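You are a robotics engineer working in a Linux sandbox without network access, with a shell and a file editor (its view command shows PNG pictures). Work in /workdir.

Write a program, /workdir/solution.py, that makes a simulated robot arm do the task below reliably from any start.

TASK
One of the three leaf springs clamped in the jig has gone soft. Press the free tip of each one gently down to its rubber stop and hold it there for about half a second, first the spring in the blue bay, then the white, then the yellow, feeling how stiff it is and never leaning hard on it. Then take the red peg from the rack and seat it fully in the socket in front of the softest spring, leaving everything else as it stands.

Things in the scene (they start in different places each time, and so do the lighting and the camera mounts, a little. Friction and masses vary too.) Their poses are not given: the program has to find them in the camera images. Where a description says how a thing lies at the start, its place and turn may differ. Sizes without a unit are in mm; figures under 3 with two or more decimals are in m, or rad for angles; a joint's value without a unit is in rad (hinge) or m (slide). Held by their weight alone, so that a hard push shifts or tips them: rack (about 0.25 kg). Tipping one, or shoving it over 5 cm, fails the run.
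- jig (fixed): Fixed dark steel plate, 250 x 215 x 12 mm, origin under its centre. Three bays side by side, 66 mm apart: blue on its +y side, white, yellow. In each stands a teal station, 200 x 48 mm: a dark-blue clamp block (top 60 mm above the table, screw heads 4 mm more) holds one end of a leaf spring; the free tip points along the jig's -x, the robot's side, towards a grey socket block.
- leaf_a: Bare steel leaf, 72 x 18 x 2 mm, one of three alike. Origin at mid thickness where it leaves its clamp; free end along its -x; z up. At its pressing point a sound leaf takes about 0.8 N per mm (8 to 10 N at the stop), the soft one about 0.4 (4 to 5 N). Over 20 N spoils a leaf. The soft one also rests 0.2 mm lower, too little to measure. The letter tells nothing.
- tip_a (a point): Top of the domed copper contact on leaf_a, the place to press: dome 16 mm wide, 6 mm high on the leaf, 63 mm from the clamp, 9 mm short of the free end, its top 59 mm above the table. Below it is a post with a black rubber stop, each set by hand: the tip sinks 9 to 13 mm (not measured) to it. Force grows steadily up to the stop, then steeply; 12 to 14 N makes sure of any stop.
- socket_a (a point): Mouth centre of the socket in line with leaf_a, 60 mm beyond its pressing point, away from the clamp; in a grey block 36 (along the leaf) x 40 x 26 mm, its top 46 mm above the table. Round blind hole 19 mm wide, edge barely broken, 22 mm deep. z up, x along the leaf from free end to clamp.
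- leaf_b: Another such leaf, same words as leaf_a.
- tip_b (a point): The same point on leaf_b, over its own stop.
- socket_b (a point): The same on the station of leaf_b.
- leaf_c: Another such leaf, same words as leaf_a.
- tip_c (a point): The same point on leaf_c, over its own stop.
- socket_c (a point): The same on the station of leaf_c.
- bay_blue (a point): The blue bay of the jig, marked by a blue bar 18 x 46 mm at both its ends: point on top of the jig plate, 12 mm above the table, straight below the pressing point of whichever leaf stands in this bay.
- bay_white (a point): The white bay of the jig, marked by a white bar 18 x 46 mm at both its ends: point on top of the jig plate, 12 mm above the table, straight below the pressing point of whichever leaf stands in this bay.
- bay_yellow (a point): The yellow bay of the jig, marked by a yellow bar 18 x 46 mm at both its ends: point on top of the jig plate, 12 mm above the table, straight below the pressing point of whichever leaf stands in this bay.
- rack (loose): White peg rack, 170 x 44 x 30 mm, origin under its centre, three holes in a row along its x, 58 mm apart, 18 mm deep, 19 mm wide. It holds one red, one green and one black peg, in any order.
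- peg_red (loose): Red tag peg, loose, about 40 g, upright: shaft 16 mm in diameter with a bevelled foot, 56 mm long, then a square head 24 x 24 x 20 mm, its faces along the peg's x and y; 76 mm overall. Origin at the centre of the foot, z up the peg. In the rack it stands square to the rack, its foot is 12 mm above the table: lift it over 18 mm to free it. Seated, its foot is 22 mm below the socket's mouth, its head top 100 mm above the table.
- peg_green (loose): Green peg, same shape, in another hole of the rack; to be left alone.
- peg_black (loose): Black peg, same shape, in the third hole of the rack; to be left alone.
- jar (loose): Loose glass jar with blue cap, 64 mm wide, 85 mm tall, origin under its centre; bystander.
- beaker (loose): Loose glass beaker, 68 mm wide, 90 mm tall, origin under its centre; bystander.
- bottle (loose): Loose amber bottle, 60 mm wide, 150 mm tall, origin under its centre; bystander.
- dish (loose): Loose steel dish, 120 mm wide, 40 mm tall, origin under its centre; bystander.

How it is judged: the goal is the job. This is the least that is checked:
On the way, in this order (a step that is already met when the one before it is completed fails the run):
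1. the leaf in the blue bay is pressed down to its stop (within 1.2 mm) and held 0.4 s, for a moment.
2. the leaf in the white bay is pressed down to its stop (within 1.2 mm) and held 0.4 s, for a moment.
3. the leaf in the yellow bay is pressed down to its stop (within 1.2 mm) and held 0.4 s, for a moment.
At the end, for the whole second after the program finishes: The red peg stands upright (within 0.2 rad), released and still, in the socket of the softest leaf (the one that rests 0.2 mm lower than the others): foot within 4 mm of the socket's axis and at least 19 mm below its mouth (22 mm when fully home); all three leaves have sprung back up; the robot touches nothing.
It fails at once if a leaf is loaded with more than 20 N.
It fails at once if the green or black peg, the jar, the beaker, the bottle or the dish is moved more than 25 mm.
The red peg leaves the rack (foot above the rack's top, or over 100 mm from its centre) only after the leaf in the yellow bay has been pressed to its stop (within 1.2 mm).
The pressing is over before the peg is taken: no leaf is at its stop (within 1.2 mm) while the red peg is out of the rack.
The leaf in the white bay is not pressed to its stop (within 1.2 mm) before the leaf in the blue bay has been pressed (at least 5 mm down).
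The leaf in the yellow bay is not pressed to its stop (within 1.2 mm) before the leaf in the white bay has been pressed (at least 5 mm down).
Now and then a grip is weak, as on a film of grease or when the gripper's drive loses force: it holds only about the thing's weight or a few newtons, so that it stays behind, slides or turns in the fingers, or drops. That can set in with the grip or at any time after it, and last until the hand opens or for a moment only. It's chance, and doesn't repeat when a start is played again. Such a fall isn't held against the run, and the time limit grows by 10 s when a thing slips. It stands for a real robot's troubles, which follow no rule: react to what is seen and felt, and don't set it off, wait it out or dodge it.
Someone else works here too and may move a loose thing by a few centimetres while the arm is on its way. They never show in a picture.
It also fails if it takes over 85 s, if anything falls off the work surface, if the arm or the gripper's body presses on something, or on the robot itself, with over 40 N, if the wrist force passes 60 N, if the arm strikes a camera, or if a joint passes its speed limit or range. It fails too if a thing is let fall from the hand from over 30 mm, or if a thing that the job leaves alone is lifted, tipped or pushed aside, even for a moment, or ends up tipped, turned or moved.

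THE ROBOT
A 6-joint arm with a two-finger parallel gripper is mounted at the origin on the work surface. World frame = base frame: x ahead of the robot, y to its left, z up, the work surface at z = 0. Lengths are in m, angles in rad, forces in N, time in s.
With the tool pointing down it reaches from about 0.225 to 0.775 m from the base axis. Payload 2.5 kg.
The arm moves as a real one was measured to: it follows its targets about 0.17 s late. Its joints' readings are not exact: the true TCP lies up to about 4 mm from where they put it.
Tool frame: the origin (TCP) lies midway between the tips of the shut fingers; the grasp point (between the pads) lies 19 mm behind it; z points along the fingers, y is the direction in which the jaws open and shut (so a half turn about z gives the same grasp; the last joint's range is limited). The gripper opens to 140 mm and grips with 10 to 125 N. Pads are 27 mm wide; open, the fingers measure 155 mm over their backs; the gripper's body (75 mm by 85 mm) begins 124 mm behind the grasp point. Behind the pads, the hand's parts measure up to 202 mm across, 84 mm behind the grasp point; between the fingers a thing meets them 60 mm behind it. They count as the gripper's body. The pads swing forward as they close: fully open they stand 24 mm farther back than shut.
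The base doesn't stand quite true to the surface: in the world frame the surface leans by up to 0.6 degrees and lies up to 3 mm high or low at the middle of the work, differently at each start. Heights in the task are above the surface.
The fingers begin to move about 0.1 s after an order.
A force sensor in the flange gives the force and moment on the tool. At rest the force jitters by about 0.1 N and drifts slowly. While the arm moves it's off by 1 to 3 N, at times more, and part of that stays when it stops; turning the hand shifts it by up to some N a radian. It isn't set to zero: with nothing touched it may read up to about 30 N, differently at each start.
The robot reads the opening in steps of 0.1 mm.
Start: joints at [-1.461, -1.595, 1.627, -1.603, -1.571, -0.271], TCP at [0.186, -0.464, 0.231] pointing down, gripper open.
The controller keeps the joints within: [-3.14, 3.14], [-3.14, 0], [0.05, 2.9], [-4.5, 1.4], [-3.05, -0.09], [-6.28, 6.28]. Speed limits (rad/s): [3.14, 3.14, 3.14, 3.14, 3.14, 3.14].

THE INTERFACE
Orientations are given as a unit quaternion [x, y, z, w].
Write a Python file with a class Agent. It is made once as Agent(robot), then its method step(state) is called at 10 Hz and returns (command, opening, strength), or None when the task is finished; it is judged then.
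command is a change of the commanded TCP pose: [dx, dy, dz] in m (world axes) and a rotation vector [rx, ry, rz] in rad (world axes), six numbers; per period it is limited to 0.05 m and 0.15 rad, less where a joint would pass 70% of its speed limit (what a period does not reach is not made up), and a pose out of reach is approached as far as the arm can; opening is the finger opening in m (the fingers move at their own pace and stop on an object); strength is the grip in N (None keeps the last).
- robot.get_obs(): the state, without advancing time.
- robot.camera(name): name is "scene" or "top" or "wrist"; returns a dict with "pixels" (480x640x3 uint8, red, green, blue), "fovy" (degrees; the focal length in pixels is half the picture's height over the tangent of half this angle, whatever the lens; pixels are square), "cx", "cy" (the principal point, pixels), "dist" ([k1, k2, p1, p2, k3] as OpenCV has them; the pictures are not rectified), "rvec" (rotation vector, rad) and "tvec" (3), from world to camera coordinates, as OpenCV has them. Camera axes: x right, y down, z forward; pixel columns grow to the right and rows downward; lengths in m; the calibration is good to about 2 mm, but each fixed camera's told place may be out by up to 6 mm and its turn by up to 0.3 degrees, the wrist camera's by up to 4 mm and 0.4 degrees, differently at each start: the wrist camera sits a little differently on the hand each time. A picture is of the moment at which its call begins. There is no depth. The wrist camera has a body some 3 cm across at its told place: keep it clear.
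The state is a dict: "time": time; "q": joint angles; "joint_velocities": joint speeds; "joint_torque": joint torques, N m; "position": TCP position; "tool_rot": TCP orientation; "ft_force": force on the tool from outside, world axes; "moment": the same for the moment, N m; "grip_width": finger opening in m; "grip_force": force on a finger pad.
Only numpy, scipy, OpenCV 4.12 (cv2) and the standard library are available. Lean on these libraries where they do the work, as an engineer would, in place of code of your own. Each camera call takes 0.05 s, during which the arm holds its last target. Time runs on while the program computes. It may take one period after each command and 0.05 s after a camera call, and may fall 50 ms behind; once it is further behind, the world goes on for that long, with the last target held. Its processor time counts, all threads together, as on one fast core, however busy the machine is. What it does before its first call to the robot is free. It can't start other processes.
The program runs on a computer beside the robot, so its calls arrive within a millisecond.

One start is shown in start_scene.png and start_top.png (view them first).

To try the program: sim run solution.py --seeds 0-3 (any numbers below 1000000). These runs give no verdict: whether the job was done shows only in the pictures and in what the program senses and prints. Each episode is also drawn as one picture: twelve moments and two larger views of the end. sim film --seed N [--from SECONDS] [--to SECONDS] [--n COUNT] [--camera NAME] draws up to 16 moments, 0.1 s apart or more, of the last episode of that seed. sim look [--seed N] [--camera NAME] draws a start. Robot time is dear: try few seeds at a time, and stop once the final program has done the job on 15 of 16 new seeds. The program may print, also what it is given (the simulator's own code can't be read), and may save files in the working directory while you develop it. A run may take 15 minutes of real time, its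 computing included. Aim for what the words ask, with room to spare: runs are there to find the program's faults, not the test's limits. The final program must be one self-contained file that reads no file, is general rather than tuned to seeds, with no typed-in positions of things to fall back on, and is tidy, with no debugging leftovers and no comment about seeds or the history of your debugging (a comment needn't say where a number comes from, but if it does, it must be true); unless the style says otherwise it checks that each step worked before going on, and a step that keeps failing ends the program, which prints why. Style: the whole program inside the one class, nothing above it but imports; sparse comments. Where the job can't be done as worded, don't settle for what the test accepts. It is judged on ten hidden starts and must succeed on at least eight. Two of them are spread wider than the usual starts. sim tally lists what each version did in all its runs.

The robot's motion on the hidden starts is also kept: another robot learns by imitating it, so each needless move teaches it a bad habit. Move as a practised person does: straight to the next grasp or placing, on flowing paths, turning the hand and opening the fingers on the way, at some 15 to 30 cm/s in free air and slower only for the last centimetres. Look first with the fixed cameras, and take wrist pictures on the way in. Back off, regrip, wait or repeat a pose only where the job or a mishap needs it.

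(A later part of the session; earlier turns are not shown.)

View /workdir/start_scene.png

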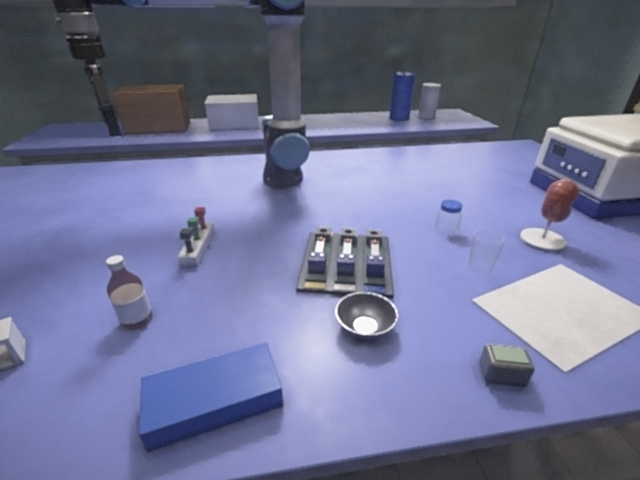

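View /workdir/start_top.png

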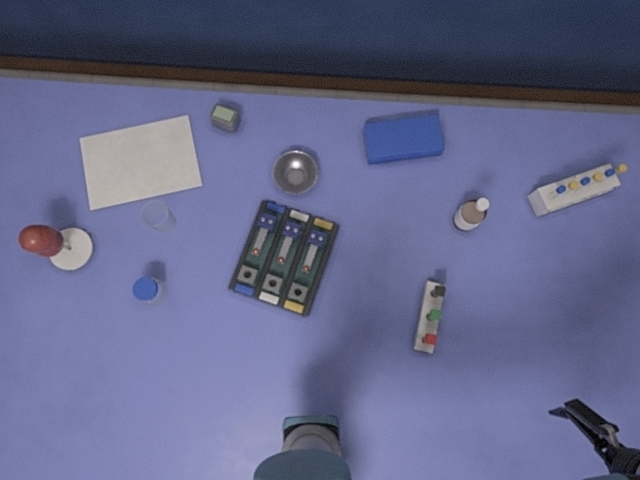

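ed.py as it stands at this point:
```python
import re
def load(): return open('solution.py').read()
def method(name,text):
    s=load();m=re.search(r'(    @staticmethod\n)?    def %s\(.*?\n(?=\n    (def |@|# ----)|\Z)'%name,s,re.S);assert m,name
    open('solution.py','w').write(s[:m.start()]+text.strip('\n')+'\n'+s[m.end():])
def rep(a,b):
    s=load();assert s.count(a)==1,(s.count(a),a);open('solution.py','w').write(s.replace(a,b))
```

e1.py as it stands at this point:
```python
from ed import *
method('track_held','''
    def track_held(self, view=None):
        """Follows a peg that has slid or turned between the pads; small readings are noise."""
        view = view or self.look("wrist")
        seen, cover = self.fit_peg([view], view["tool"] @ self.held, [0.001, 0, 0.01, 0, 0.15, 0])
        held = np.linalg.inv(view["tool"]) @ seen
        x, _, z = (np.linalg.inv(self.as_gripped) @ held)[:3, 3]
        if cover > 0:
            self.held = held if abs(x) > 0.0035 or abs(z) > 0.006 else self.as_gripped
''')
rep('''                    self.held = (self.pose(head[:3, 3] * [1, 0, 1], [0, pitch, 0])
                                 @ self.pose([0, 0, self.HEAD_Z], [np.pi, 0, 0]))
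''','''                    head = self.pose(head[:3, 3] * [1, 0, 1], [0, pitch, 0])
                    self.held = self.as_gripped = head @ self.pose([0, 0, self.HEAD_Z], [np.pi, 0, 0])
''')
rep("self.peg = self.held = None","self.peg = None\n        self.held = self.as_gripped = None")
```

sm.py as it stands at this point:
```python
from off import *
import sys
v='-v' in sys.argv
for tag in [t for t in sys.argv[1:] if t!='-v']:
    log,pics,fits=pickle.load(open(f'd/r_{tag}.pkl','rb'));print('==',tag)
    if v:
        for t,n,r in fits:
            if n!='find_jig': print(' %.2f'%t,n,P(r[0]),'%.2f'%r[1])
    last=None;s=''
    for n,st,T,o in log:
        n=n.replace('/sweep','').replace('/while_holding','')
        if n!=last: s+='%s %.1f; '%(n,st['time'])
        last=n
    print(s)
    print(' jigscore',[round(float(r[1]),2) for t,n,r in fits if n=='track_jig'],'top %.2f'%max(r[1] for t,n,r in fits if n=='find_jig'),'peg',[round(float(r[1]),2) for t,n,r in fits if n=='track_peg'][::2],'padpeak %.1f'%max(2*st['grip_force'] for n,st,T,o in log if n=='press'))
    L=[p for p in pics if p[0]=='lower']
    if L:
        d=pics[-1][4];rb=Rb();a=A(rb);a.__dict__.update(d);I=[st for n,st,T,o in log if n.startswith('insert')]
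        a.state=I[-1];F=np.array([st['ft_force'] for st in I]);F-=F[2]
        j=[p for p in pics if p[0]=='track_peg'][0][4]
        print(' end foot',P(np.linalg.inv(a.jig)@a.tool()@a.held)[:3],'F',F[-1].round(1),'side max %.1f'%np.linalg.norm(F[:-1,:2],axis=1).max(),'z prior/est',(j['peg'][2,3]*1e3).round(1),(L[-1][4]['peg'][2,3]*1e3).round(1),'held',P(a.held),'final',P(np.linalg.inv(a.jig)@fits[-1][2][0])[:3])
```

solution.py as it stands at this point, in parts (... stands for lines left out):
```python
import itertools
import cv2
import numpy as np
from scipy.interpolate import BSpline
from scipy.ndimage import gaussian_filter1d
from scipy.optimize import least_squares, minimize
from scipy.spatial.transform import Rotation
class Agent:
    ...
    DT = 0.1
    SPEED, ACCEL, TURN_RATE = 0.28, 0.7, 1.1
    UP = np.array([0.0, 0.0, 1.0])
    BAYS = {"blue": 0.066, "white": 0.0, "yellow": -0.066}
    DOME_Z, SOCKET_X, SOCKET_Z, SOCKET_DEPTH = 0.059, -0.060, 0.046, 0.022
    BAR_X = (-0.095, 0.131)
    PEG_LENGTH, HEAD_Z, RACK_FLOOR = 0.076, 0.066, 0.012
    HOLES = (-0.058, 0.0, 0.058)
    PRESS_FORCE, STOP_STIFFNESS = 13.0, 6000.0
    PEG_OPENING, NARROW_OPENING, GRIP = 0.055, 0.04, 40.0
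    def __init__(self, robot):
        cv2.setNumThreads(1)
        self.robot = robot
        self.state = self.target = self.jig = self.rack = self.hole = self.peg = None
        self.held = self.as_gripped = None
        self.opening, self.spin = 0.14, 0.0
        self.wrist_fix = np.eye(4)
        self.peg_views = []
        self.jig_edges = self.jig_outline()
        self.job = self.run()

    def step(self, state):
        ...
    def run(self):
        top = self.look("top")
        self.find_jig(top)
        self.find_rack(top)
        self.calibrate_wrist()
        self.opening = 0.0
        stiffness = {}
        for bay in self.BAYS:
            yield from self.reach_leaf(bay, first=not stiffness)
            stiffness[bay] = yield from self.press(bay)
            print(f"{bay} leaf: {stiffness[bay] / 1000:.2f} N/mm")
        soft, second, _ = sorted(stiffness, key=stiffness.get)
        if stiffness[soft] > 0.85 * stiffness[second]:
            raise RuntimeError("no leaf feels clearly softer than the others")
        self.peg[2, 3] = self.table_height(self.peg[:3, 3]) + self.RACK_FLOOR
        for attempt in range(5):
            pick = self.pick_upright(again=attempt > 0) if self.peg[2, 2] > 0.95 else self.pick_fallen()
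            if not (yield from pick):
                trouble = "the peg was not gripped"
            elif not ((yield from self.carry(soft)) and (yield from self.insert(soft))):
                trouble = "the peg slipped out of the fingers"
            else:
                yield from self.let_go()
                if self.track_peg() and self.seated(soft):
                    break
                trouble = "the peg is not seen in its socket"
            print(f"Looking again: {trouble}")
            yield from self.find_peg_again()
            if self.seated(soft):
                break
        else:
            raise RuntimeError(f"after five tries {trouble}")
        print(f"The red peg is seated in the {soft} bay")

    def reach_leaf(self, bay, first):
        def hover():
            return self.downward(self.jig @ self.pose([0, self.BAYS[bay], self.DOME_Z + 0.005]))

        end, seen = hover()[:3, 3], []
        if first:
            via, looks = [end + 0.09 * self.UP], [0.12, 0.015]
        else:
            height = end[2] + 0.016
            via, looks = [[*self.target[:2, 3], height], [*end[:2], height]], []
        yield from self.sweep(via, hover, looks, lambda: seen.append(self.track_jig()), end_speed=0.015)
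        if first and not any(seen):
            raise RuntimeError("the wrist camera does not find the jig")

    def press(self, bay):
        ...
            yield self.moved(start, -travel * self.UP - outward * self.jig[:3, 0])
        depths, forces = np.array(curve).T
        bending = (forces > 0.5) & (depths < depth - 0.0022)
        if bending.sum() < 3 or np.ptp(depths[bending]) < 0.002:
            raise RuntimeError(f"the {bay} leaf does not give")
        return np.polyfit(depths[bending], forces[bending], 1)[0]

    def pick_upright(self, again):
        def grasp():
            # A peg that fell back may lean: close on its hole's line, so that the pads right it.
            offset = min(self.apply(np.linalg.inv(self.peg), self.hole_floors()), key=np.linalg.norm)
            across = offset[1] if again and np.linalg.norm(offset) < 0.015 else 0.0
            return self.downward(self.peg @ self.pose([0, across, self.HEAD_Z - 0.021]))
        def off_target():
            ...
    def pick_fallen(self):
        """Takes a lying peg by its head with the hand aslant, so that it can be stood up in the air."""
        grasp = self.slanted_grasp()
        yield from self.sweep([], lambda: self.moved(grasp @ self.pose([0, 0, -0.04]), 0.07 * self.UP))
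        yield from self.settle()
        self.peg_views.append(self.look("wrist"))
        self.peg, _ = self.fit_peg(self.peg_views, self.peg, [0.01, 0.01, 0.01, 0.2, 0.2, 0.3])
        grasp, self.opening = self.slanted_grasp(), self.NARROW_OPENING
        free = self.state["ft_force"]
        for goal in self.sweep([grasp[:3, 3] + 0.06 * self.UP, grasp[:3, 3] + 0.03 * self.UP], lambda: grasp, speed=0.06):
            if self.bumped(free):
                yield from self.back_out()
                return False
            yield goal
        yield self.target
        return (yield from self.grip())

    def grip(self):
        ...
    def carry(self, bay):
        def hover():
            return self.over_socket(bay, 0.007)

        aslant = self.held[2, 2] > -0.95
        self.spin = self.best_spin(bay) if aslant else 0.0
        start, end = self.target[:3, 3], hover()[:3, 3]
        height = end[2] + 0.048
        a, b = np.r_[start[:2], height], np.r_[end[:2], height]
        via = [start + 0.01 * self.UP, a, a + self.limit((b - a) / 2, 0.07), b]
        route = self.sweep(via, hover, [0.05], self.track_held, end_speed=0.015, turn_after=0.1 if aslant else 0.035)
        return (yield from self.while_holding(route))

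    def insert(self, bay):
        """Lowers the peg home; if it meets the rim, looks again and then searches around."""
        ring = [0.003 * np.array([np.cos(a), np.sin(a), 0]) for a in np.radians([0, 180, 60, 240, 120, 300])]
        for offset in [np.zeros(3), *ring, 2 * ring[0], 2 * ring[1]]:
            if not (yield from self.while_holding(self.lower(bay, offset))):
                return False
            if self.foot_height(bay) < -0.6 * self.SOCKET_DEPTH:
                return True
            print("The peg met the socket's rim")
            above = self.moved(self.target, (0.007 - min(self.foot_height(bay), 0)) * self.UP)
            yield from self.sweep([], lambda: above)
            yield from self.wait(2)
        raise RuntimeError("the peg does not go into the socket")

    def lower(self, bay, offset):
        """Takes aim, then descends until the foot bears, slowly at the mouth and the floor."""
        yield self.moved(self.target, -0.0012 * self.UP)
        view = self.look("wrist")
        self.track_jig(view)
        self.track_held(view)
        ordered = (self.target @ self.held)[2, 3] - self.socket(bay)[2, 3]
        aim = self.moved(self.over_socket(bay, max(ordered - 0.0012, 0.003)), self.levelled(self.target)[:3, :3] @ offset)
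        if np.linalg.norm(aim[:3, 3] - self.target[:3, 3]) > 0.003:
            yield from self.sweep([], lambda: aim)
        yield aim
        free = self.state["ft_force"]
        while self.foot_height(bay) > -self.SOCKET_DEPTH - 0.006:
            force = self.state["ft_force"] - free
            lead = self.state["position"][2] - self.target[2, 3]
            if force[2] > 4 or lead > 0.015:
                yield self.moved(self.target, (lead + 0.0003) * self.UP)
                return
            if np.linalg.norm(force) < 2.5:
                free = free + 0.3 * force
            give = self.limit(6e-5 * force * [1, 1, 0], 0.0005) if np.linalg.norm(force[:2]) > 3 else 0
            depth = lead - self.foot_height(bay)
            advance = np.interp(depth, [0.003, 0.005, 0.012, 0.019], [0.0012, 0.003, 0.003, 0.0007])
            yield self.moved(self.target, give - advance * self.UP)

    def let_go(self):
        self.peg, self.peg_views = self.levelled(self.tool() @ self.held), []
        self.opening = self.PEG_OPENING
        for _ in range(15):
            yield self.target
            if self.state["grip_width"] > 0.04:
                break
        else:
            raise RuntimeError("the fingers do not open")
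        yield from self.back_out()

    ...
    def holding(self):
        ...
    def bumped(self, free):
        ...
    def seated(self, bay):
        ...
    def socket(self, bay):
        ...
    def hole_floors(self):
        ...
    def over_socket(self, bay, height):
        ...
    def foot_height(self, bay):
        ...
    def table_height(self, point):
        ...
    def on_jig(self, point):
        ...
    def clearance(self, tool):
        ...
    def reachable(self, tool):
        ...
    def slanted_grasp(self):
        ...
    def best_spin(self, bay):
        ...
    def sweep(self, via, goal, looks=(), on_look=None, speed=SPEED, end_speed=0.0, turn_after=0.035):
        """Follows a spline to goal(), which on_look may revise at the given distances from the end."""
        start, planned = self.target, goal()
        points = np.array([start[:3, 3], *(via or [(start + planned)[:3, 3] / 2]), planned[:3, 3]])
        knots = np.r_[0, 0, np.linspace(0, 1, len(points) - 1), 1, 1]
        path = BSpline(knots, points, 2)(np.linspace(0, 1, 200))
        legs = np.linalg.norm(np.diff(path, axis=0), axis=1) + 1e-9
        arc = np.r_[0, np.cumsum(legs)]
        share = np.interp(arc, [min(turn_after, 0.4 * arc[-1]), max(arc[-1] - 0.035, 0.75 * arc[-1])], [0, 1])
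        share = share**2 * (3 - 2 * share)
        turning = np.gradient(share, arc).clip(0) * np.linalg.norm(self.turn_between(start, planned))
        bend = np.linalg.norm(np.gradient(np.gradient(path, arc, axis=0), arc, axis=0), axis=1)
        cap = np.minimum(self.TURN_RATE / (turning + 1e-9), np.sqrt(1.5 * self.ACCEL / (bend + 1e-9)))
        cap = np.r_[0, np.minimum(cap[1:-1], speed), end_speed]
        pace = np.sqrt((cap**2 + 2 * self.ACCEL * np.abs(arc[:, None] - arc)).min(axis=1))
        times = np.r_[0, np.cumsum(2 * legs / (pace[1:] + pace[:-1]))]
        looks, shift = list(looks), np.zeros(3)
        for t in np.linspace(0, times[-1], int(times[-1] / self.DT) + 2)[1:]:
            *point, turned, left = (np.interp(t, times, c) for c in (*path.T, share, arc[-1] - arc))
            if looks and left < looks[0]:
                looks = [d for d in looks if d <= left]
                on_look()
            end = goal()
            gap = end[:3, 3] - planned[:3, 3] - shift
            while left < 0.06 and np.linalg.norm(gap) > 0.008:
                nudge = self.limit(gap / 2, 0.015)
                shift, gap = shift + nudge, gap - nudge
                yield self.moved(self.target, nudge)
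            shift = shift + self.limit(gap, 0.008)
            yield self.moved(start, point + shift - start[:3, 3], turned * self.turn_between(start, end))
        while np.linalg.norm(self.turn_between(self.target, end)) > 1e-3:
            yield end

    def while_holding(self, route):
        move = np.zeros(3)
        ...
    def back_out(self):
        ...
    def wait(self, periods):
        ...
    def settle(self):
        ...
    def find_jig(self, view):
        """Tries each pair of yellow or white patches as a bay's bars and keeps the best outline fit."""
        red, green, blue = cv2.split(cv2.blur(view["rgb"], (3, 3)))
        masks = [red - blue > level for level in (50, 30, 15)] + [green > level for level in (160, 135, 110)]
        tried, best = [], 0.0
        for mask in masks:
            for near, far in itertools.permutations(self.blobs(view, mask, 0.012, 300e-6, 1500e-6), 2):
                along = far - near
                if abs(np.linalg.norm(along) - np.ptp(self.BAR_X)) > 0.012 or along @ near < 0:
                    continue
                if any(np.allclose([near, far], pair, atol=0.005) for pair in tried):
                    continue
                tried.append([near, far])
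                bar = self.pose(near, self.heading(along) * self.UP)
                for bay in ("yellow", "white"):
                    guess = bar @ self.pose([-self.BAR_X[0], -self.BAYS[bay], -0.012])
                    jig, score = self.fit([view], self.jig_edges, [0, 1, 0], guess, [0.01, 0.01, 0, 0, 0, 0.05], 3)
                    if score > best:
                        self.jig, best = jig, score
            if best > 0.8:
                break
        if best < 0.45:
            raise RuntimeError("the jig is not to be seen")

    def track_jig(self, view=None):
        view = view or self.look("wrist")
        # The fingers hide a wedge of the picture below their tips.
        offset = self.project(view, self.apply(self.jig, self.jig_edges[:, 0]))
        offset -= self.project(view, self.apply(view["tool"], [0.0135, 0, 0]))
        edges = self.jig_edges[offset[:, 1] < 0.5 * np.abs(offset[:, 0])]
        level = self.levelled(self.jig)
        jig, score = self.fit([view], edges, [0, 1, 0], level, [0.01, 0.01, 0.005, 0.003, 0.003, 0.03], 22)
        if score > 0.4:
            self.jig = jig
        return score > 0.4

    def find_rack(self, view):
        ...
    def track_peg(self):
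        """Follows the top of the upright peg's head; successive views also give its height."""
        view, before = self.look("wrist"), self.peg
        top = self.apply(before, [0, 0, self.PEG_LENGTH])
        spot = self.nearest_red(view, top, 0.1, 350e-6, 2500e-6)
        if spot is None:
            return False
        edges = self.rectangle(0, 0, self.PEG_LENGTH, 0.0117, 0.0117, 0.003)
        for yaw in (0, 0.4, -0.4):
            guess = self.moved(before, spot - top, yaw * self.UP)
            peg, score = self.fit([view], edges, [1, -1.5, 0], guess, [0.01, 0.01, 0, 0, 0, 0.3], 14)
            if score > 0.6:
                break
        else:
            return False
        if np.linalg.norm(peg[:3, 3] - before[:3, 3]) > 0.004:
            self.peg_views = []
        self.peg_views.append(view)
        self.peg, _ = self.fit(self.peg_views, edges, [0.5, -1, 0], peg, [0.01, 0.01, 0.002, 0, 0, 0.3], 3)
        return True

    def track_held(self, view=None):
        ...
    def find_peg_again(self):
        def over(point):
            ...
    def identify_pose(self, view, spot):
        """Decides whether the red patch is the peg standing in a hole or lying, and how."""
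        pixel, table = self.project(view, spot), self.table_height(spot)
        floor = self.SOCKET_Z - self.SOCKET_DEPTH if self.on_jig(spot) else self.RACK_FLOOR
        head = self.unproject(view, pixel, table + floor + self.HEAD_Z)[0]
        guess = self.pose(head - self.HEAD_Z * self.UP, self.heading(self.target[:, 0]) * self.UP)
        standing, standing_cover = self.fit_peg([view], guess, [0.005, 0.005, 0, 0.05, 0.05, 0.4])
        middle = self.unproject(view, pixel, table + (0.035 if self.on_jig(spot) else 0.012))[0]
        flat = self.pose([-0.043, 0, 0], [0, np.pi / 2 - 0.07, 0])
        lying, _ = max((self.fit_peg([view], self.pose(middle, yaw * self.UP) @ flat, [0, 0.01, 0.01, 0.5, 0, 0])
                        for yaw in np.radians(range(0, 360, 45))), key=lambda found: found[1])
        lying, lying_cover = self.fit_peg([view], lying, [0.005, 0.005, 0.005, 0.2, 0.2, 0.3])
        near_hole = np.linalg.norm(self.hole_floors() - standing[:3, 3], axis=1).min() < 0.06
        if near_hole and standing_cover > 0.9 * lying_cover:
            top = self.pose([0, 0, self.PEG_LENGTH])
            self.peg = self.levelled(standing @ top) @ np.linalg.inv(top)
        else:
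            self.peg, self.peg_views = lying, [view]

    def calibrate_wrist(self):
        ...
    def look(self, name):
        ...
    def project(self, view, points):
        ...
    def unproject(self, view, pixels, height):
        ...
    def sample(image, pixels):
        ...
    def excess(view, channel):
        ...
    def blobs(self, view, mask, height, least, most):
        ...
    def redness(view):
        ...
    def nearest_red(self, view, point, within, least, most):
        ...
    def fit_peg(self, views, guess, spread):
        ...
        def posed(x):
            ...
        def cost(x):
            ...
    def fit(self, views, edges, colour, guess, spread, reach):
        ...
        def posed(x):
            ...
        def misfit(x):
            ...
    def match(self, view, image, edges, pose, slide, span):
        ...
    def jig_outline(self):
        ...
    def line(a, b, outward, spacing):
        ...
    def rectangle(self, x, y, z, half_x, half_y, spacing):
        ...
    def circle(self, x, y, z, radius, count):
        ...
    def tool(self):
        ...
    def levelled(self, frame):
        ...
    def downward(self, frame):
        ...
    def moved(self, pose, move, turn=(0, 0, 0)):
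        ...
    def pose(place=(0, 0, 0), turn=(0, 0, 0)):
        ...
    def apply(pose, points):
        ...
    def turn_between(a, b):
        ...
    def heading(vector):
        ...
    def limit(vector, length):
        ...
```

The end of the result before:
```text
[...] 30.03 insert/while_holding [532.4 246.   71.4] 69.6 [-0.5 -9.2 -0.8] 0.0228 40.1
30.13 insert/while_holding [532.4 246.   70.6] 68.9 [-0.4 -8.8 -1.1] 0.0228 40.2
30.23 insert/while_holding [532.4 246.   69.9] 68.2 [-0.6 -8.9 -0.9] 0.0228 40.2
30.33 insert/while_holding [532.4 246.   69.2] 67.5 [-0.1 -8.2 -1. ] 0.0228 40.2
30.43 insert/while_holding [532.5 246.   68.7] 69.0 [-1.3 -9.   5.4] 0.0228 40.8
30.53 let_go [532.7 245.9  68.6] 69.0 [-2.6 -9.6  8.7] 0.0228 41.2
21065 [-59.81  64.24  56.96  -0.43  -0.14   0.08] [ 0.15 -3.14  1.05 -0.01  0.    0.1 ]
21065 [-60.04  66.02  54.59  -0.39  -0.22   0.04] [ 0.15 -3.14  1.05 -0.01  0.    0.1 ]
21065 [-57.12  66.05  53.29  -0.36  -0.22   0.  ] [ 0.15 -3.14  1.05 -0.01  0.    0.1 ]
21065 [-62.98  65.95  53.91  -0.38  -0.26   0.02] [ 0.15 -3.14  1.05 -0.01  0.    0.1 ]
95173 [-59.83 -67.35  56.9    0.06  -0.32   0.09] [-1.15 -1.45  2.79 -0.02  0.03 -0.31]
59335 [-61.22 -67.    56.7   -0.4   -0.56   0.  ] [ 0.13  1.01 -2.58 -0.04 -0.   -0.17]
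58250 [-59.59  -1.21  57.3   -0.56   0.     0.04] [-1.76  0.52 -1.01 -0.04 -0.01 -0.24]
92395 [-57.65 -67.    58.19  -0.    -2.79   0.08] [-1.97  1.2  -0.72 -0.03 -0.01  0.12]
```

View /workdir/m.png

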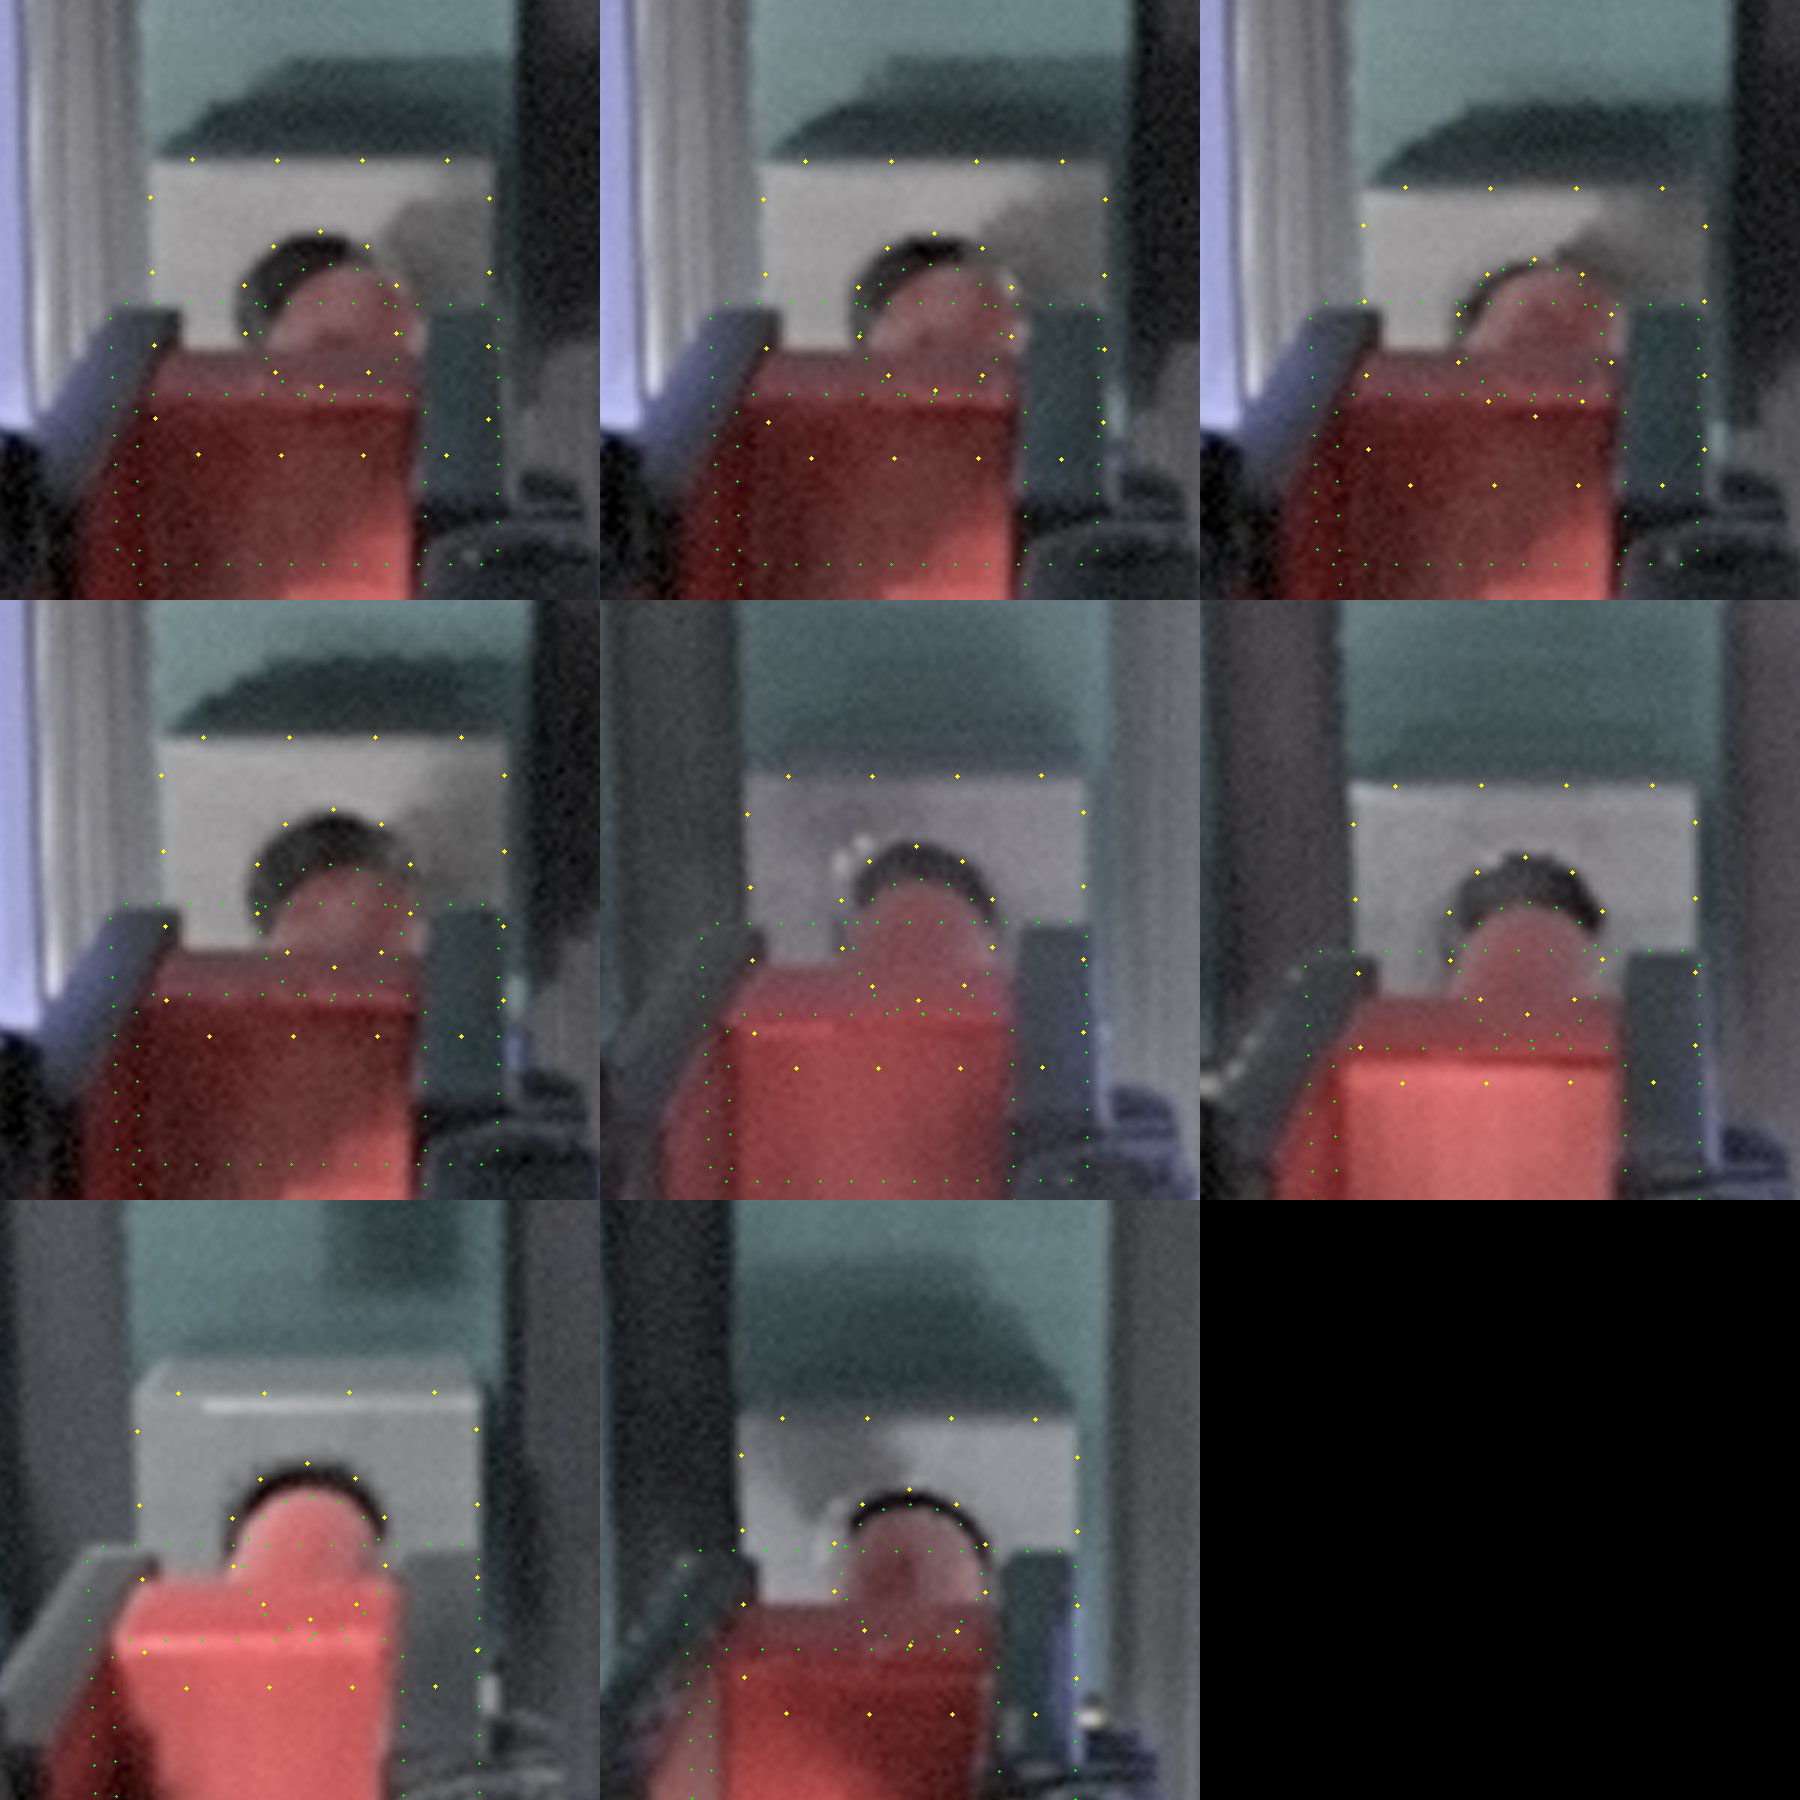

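```bash
cd /workdir; cat > e1.py <<'E'
from ed import *
method('pick_upright','''
    def pick_upright(self):
        def grasp():
            # A peg that fell back may lean: close on its hole's line, so that the pads right it.
            offset = min(self.apply(np.linalg.inv(self.peg), self.hole_floors()), key=np.linalg.norm)
            across = offset[1] if self.held is not None and np.linalg.norm(offset) < 0.015 else 0.0
            return self.downward(self.peg @ self.pose([0, across, self.HEAD_Z - 0.021]))

        def off_target():
            return np.linalg.norm(grasp()[:3, 3] - self.target[:3, 3])

        start, end = self.target[:3, 3], grasp()[:3, 3]
        a, b = np.r_[start[:2], end[2] + 0.09], end + 0.09 * self.UP
        via = [a] * int(start[2] < a[2] - 0.03) + [b + self.limit((a - b) / 2, 0.11), b, end + 0.01 * self.UP]
        free = None
        for goal in self.sweep(via, grasp, [0.16, 0.045], self.track_peg):
            if self.state["position"][2] > end[2] + 0.05:
                free, self.opening = self.state["ft_force"], self.PEG_OPENING
            if free is not None and self.bumped(free):
                break
            yield goal
        else:
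            yield self.target
            self.track_peg()
            if off_target() < 0.012:
                if off_target() > 0.003:
                    yield from self.sweep([], grasp)
                return (yield from self.grip())
        yield from self.back_out()
        return False
''')
rep("self.pick_upright(again=attempt > 0)","self.pick_upright()")
rep("for attempt in range(5)","for _ in range(5)")
method('track_peg','''
    def track_peg(self, height_spread=0.0):
        """Follows the top of the upright peg's head, and with it the rack until the peg is first gripped."""
        view = self.look("wrist")
        top = self.apply(self.peg, [0, 0, self.PEG_LENGTH])
        spot = self.nearest_red(view, top, 0.1, 300e-6, 2500e-6)
        if spot is None:
            return False
        self.peg = self.moved(self.peg, spot - top)
        edges = self.rectangle(0, 0, self.PEG_LENGTH, 0.0118, 0.0118, 0.003)
        for yaw in (0, 0.4, -0.4):
            guess = self.peg @ self.pose(turn=yaw * self.UP)
            peg, score = self.fit(view, edges, [1, -1.5, 0], guess, [0.01, 0.01, height_spread, 0, 0, 0.3], 14)
            if score > 0.55:
                self.peg = peg
                if self.held is None:
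                    self.rack = peg @ self.pose([-self.hole, 0, -self.RACK_FLOOR])
                return True
        return False
''')
method('fit','''
    def fit(self, view, edges, colour, guess, spread, reach):
        """Fits a pose to edges at which the colour fades outwards; returns it and the share that match.

        spread is the guess's uncertainty along and about its own axes, reach the search range in pixels.
        """
        def posed(x):
            return guess @ self.pose(*np.split(x * spread, 2))

        def misfit(x, points, pixels, normals):
            gaps = (self.project(view, self.apply(posed(x), points)) - pixels) * normals
            return np.r_[0.5 * x, gaps.sum(axis=1)]

        image, x = view["rgb"] @ np.float32(colour), np.zeros(6)
        for slide, span in ((reach, 5), (0, 3)):
            matches = self.match(view, image, edges, posed(x), slide, span)
            if matches is None:
                return guess, 0.0
            result = least_squares(misfit, x, args=matches, loss="soft_l1", f_scale=0.4, max_nfev=10, ftol=1e-3)
            x = result.x
        return posed(x), np.sum(np.abs(result.fun[6:]) < 1) / len(edges)
''')
s=load().replace("self.fit([view],","self.fit(view,");open('solution.py','w').write(s)
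rep("if self.track_peg() and self.seated(soft)","if self.track_peg(height_spread=0.002) and self.seated(soft)")
rep('''                looks = [d for d in looks if d <= left]
                on_look()
            end = goal()
            gap = end[:3, 3] - planned[:3, 3] - shift
            while left < 0.06 and np.linalg.norm(gap) > 0.008:
                nudge = self.limit(gap / 2, 0.015)
                shift, gap = shift + nudge, gap - nudge
                yield self.moved(self.target, nudge)
            shift = shift + self.limit(gap, 0.008)
''','''                looks = [d for d in looks if d <= left]
                for _ in range(3):
                    seen = on_look()
                    while not looks and np.linalg.norm(gap()) > 0.008:
                        nudge = self.limit(gap() / 2, 0.015)
                        shift += nudge
                        yield self.moved(self.target, nudge)
                    if seen or looks:
                        break
                    yield from self.wait(2)
                else:
                    return False
            shift += self.limit(gap(), 0.008)
            end = goal()
''')
rep('''        while np.linalg.norm(self.turn_between(self.target, end)) > 1e-3:
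            yield end
''','''        while np.linalg.norm(self.turn_between(self.target, end)) > 1e-3:
            yield end
        return True
''')
rep('''        """Follows a spline to goal(), which on_look may revise at the given distances from the end."""
''','''        """Follows a spline to goal(), which on_look may revise at the given distances from the end.

        If the last look keeps failing, it stops there and returns False.
        """
        def gap():
            return goal()[:3, 3] - planned[:3, 3] - shift

''')
rep("end, seen = hover()[:3, 3], []","end = hover()[:3, 3]")
rep('''        yield from self.sweep(via, hover, looks, lambda: seen.append(self.track_jig()), end_speed=0.015)
        if first and not any(seen):
''','''        if not (yield from self.sweep(via, hover, looks, self.track_jig, end_speed=0.015)):
''')
method('track_held','''
    def track_held(self, view=None, noise=0.0035):
        """Follows a peg that has slid or turned between the pads by more than the reading's noise."""
        view = view or self.look("wrist")
        seen, cover = self.fit_peg([view], view["tool"] @ self.held, [0.001, 0, 0.01, 0.03, 0.15, 0])
        held = np.linalg.inv(view["tool"]) @ seen
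        shift = (np.linalg.inv(self.as_gripped) @ held)[:3, 3] * [1, 1, 0.6]
        if cover > 0:
            self.held = held if np.abs(shift).max() > noise else self.as_gripped
        return cover > 0
''')
rep('''        return (yield from self.while_holding(route))''','''        return (yield from self.while_holding(route)) and np.allclose(self.target, hover(), atol=0.005)''')
rep('''        for offset in [np.zeros(3), *ring, 2 * ring[0], 2 * ring[1]]:
            if not (yield from self.while_holding(self.lower(bay, offset))):''','''        for misses, offset in enumerate([np.zeros(3), np.zeros(3), *ring, 2 * ring[0], 2 * ring[1]]):
            if not (yield from self.while_holding(self.lower(bay, offset, 0.0 if misses else 0.0035))):''')
rep("def lower(self, bay, offset)","def lower(self, bay, offset, noise)")
rep("        self.track_held(view)\n","        self.track_held(view, noise)\n")
rep("self.peg, self.peg_views = self.levelled(self.tool() @ self.held), []","self.peg = self.levelled(self.tool() @ self.held)")
rep('''        self.peg_views.append(self.look("wrist"))
        self.peg, _ = self.fit_peg(self.peg_views, self.peg,''','''        self.peg, _ = self.fit_peg([self.peg_view, self.look("wrist")], self.peg,''')
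rep("self.peg, self.peg_views = lying, [view]","self.peg, self.peg_view = lying, view")
rep("        self.peg_views = []\n","")
rep("self.held = self.as_gripped = None","self.held = self.as_gripped = self.peg_view = None")
rep("[0.005, 0.005, 0, 0.05, 0.05, 0.4]","[0.005, 0.005, 0.004, 0.05, 0.05, 0.4]")
rep('''np.linalg.inv(top)
''','''np.linalg.inv(top)
            if abs(self.peg[2, 3] - table - floor) < 0.012:
                self.peg[2, 3] = table + floor
''')
E
python3 e1.py; grep -n peg_views solution.py; cat solution.py devtail.py > dev.py
cat > go.sh <<'E'
#!/bin/bash
# go.sh program seeds
sim run $1 --seeds $2 > out.txt; grep -v 'leaf:\|printed' out.txt; python3 sm.py $(grep -o 'tag [0-9]*' out.txt | cut -c5-)
E
chmod +x go.sh; ./go.sh dev.py 8-11
```

```text
seed 8: ran (22.1 s)
  peaks (forces smoothed over 0.04 s; joint_speed as a share of its limit): {'wrist_N': 14.17, 'joint_speed': 0.25}
    The red peg is seated in the yellow bay
    tag 92395
seed 9: ran (22.5 s)
  peaks (forces smoothed over 0.04 s; joint_speed as a share of its limit): {'wrist_N': 14.22, 'joint_speed': 0.22}
    The red peg is seated in the white bay
    tag 42509
seed 10: ran (22.4 s)
  peaks (forces smoothed over 0.04 s; joint_speed as a share of its limit): {'wrist_N': 16.71, 'joint_speed': 0.43}
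    The red peg is seated in the yellow bay
    tag 74886
seed 11: ran (24.2 s)
  peaks (forces smoothed over 0.04 s; joint_speed as a share of its limit): {'wrist_N': 13.9, 'joint_speed': 0.25}
    The red peg is seated in the blue bay
    tag 4717
seed 8 drawn, picture: /workdir/pics/film_15_8.png
seed 9 drawn, picture: /workdir/pics/film_15_9.png
seed 10 drawn, picture: /workdir/pics/film_15_10.png
seed 11 drawn, picture: /workdir/pics/film_15_11.png
4 run
== 92395
reach_leaf 0.0; press 3.3; reach_leaf 5.5; press 6.3; reach_leaf 9.7; press 10.5; pick_upright 13.1; pick_upright/grip 15.6; carry 15.9; insert 18.0; let_go 19.9; let_go/back_out 20.1;  20.8; 
 jigscore [0.75, 0.93, 0.75] top 0.95 peg [0.41, 0.34, 1.0] padpeak 12.9
 end foot [-59.79 -66.05  26.36] F [-2.2  1.5  9.4] side max 1.3 z prior/est 10.3 10.3 held [ -0.14   0.    45.24 180.    -0.02   0.  ] final [-59.15 -66.21  22.69]
== 42509
reach_leaf 0.0; press 3.3; reach_leaf 6.9; press 7.7; reach_leaf 10.4; press 11.2; pick_upright 13.5; pick_upright/grip 15.6; carry 15.9; insert 17.9; let_go 20.4; let_go/back_out 20.6;  21.1; 
 jigscore [0.71, 0.91, 0.72] top 0.90 peg [0.72, 1.0] padpeak 12.9
 end foot [-59.98   0.04  22.9 ] F [-0.5  0.3  4.7] side max 0.9 z prior/est 11.2 11.2 held [ -0.48   0.    45.27 180.    -0.03   0.  ] final [-59.81   0.25  21.22]
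== 74886
reach_leaf 0.0; press 3.4; reach_leaf 5.7; press 6.5; reach_leaf 9.9; press 10.7; pick_upright 13.3; pick_upright/grip 15.5; carry 15.8; insert 17.7; let_go 20.2; let_go/back_out 20.4;  21.1; 
 jigscore [0.92, 0.98, 0.75] top 0.98 peg [0.5, 0.19, 1.0] padpeak 12.8
 end foot [-59.55 -66.19  22.3 ] F [-3.4  1.2 12.8] side max 1.6 z prior/est 11.8 11.8 held [ -0.31   0.    45.25 180.    -0.01   0.  ] final [-57.9  -66.92  25.5 ]
== 4717
reach_leaf 0.0; press 3.5; reach_leaf 6.1; press 6.9; reach_leaf 9.2; press 10.0; pick_upright 13.6; pick_upright/grip 16.3; carry 16.6; insert 19.6; let_go 22.1; let_go/back_out 22.2;  22.9; 
 jigscore [0.51, 0.49, 0.71] top 0.96 peg [0.53, 0.72, 0.97] padpeak 12.9
 end foot [-59.76  66.14  24.61] F [-2.2  0.5  9.8] side max 1.6 z prior/est 10.3 10.3 held [ -0.42   0.    45.26 180.    -0.03   0.  ] final [-59.74  67.12  24.11]
```

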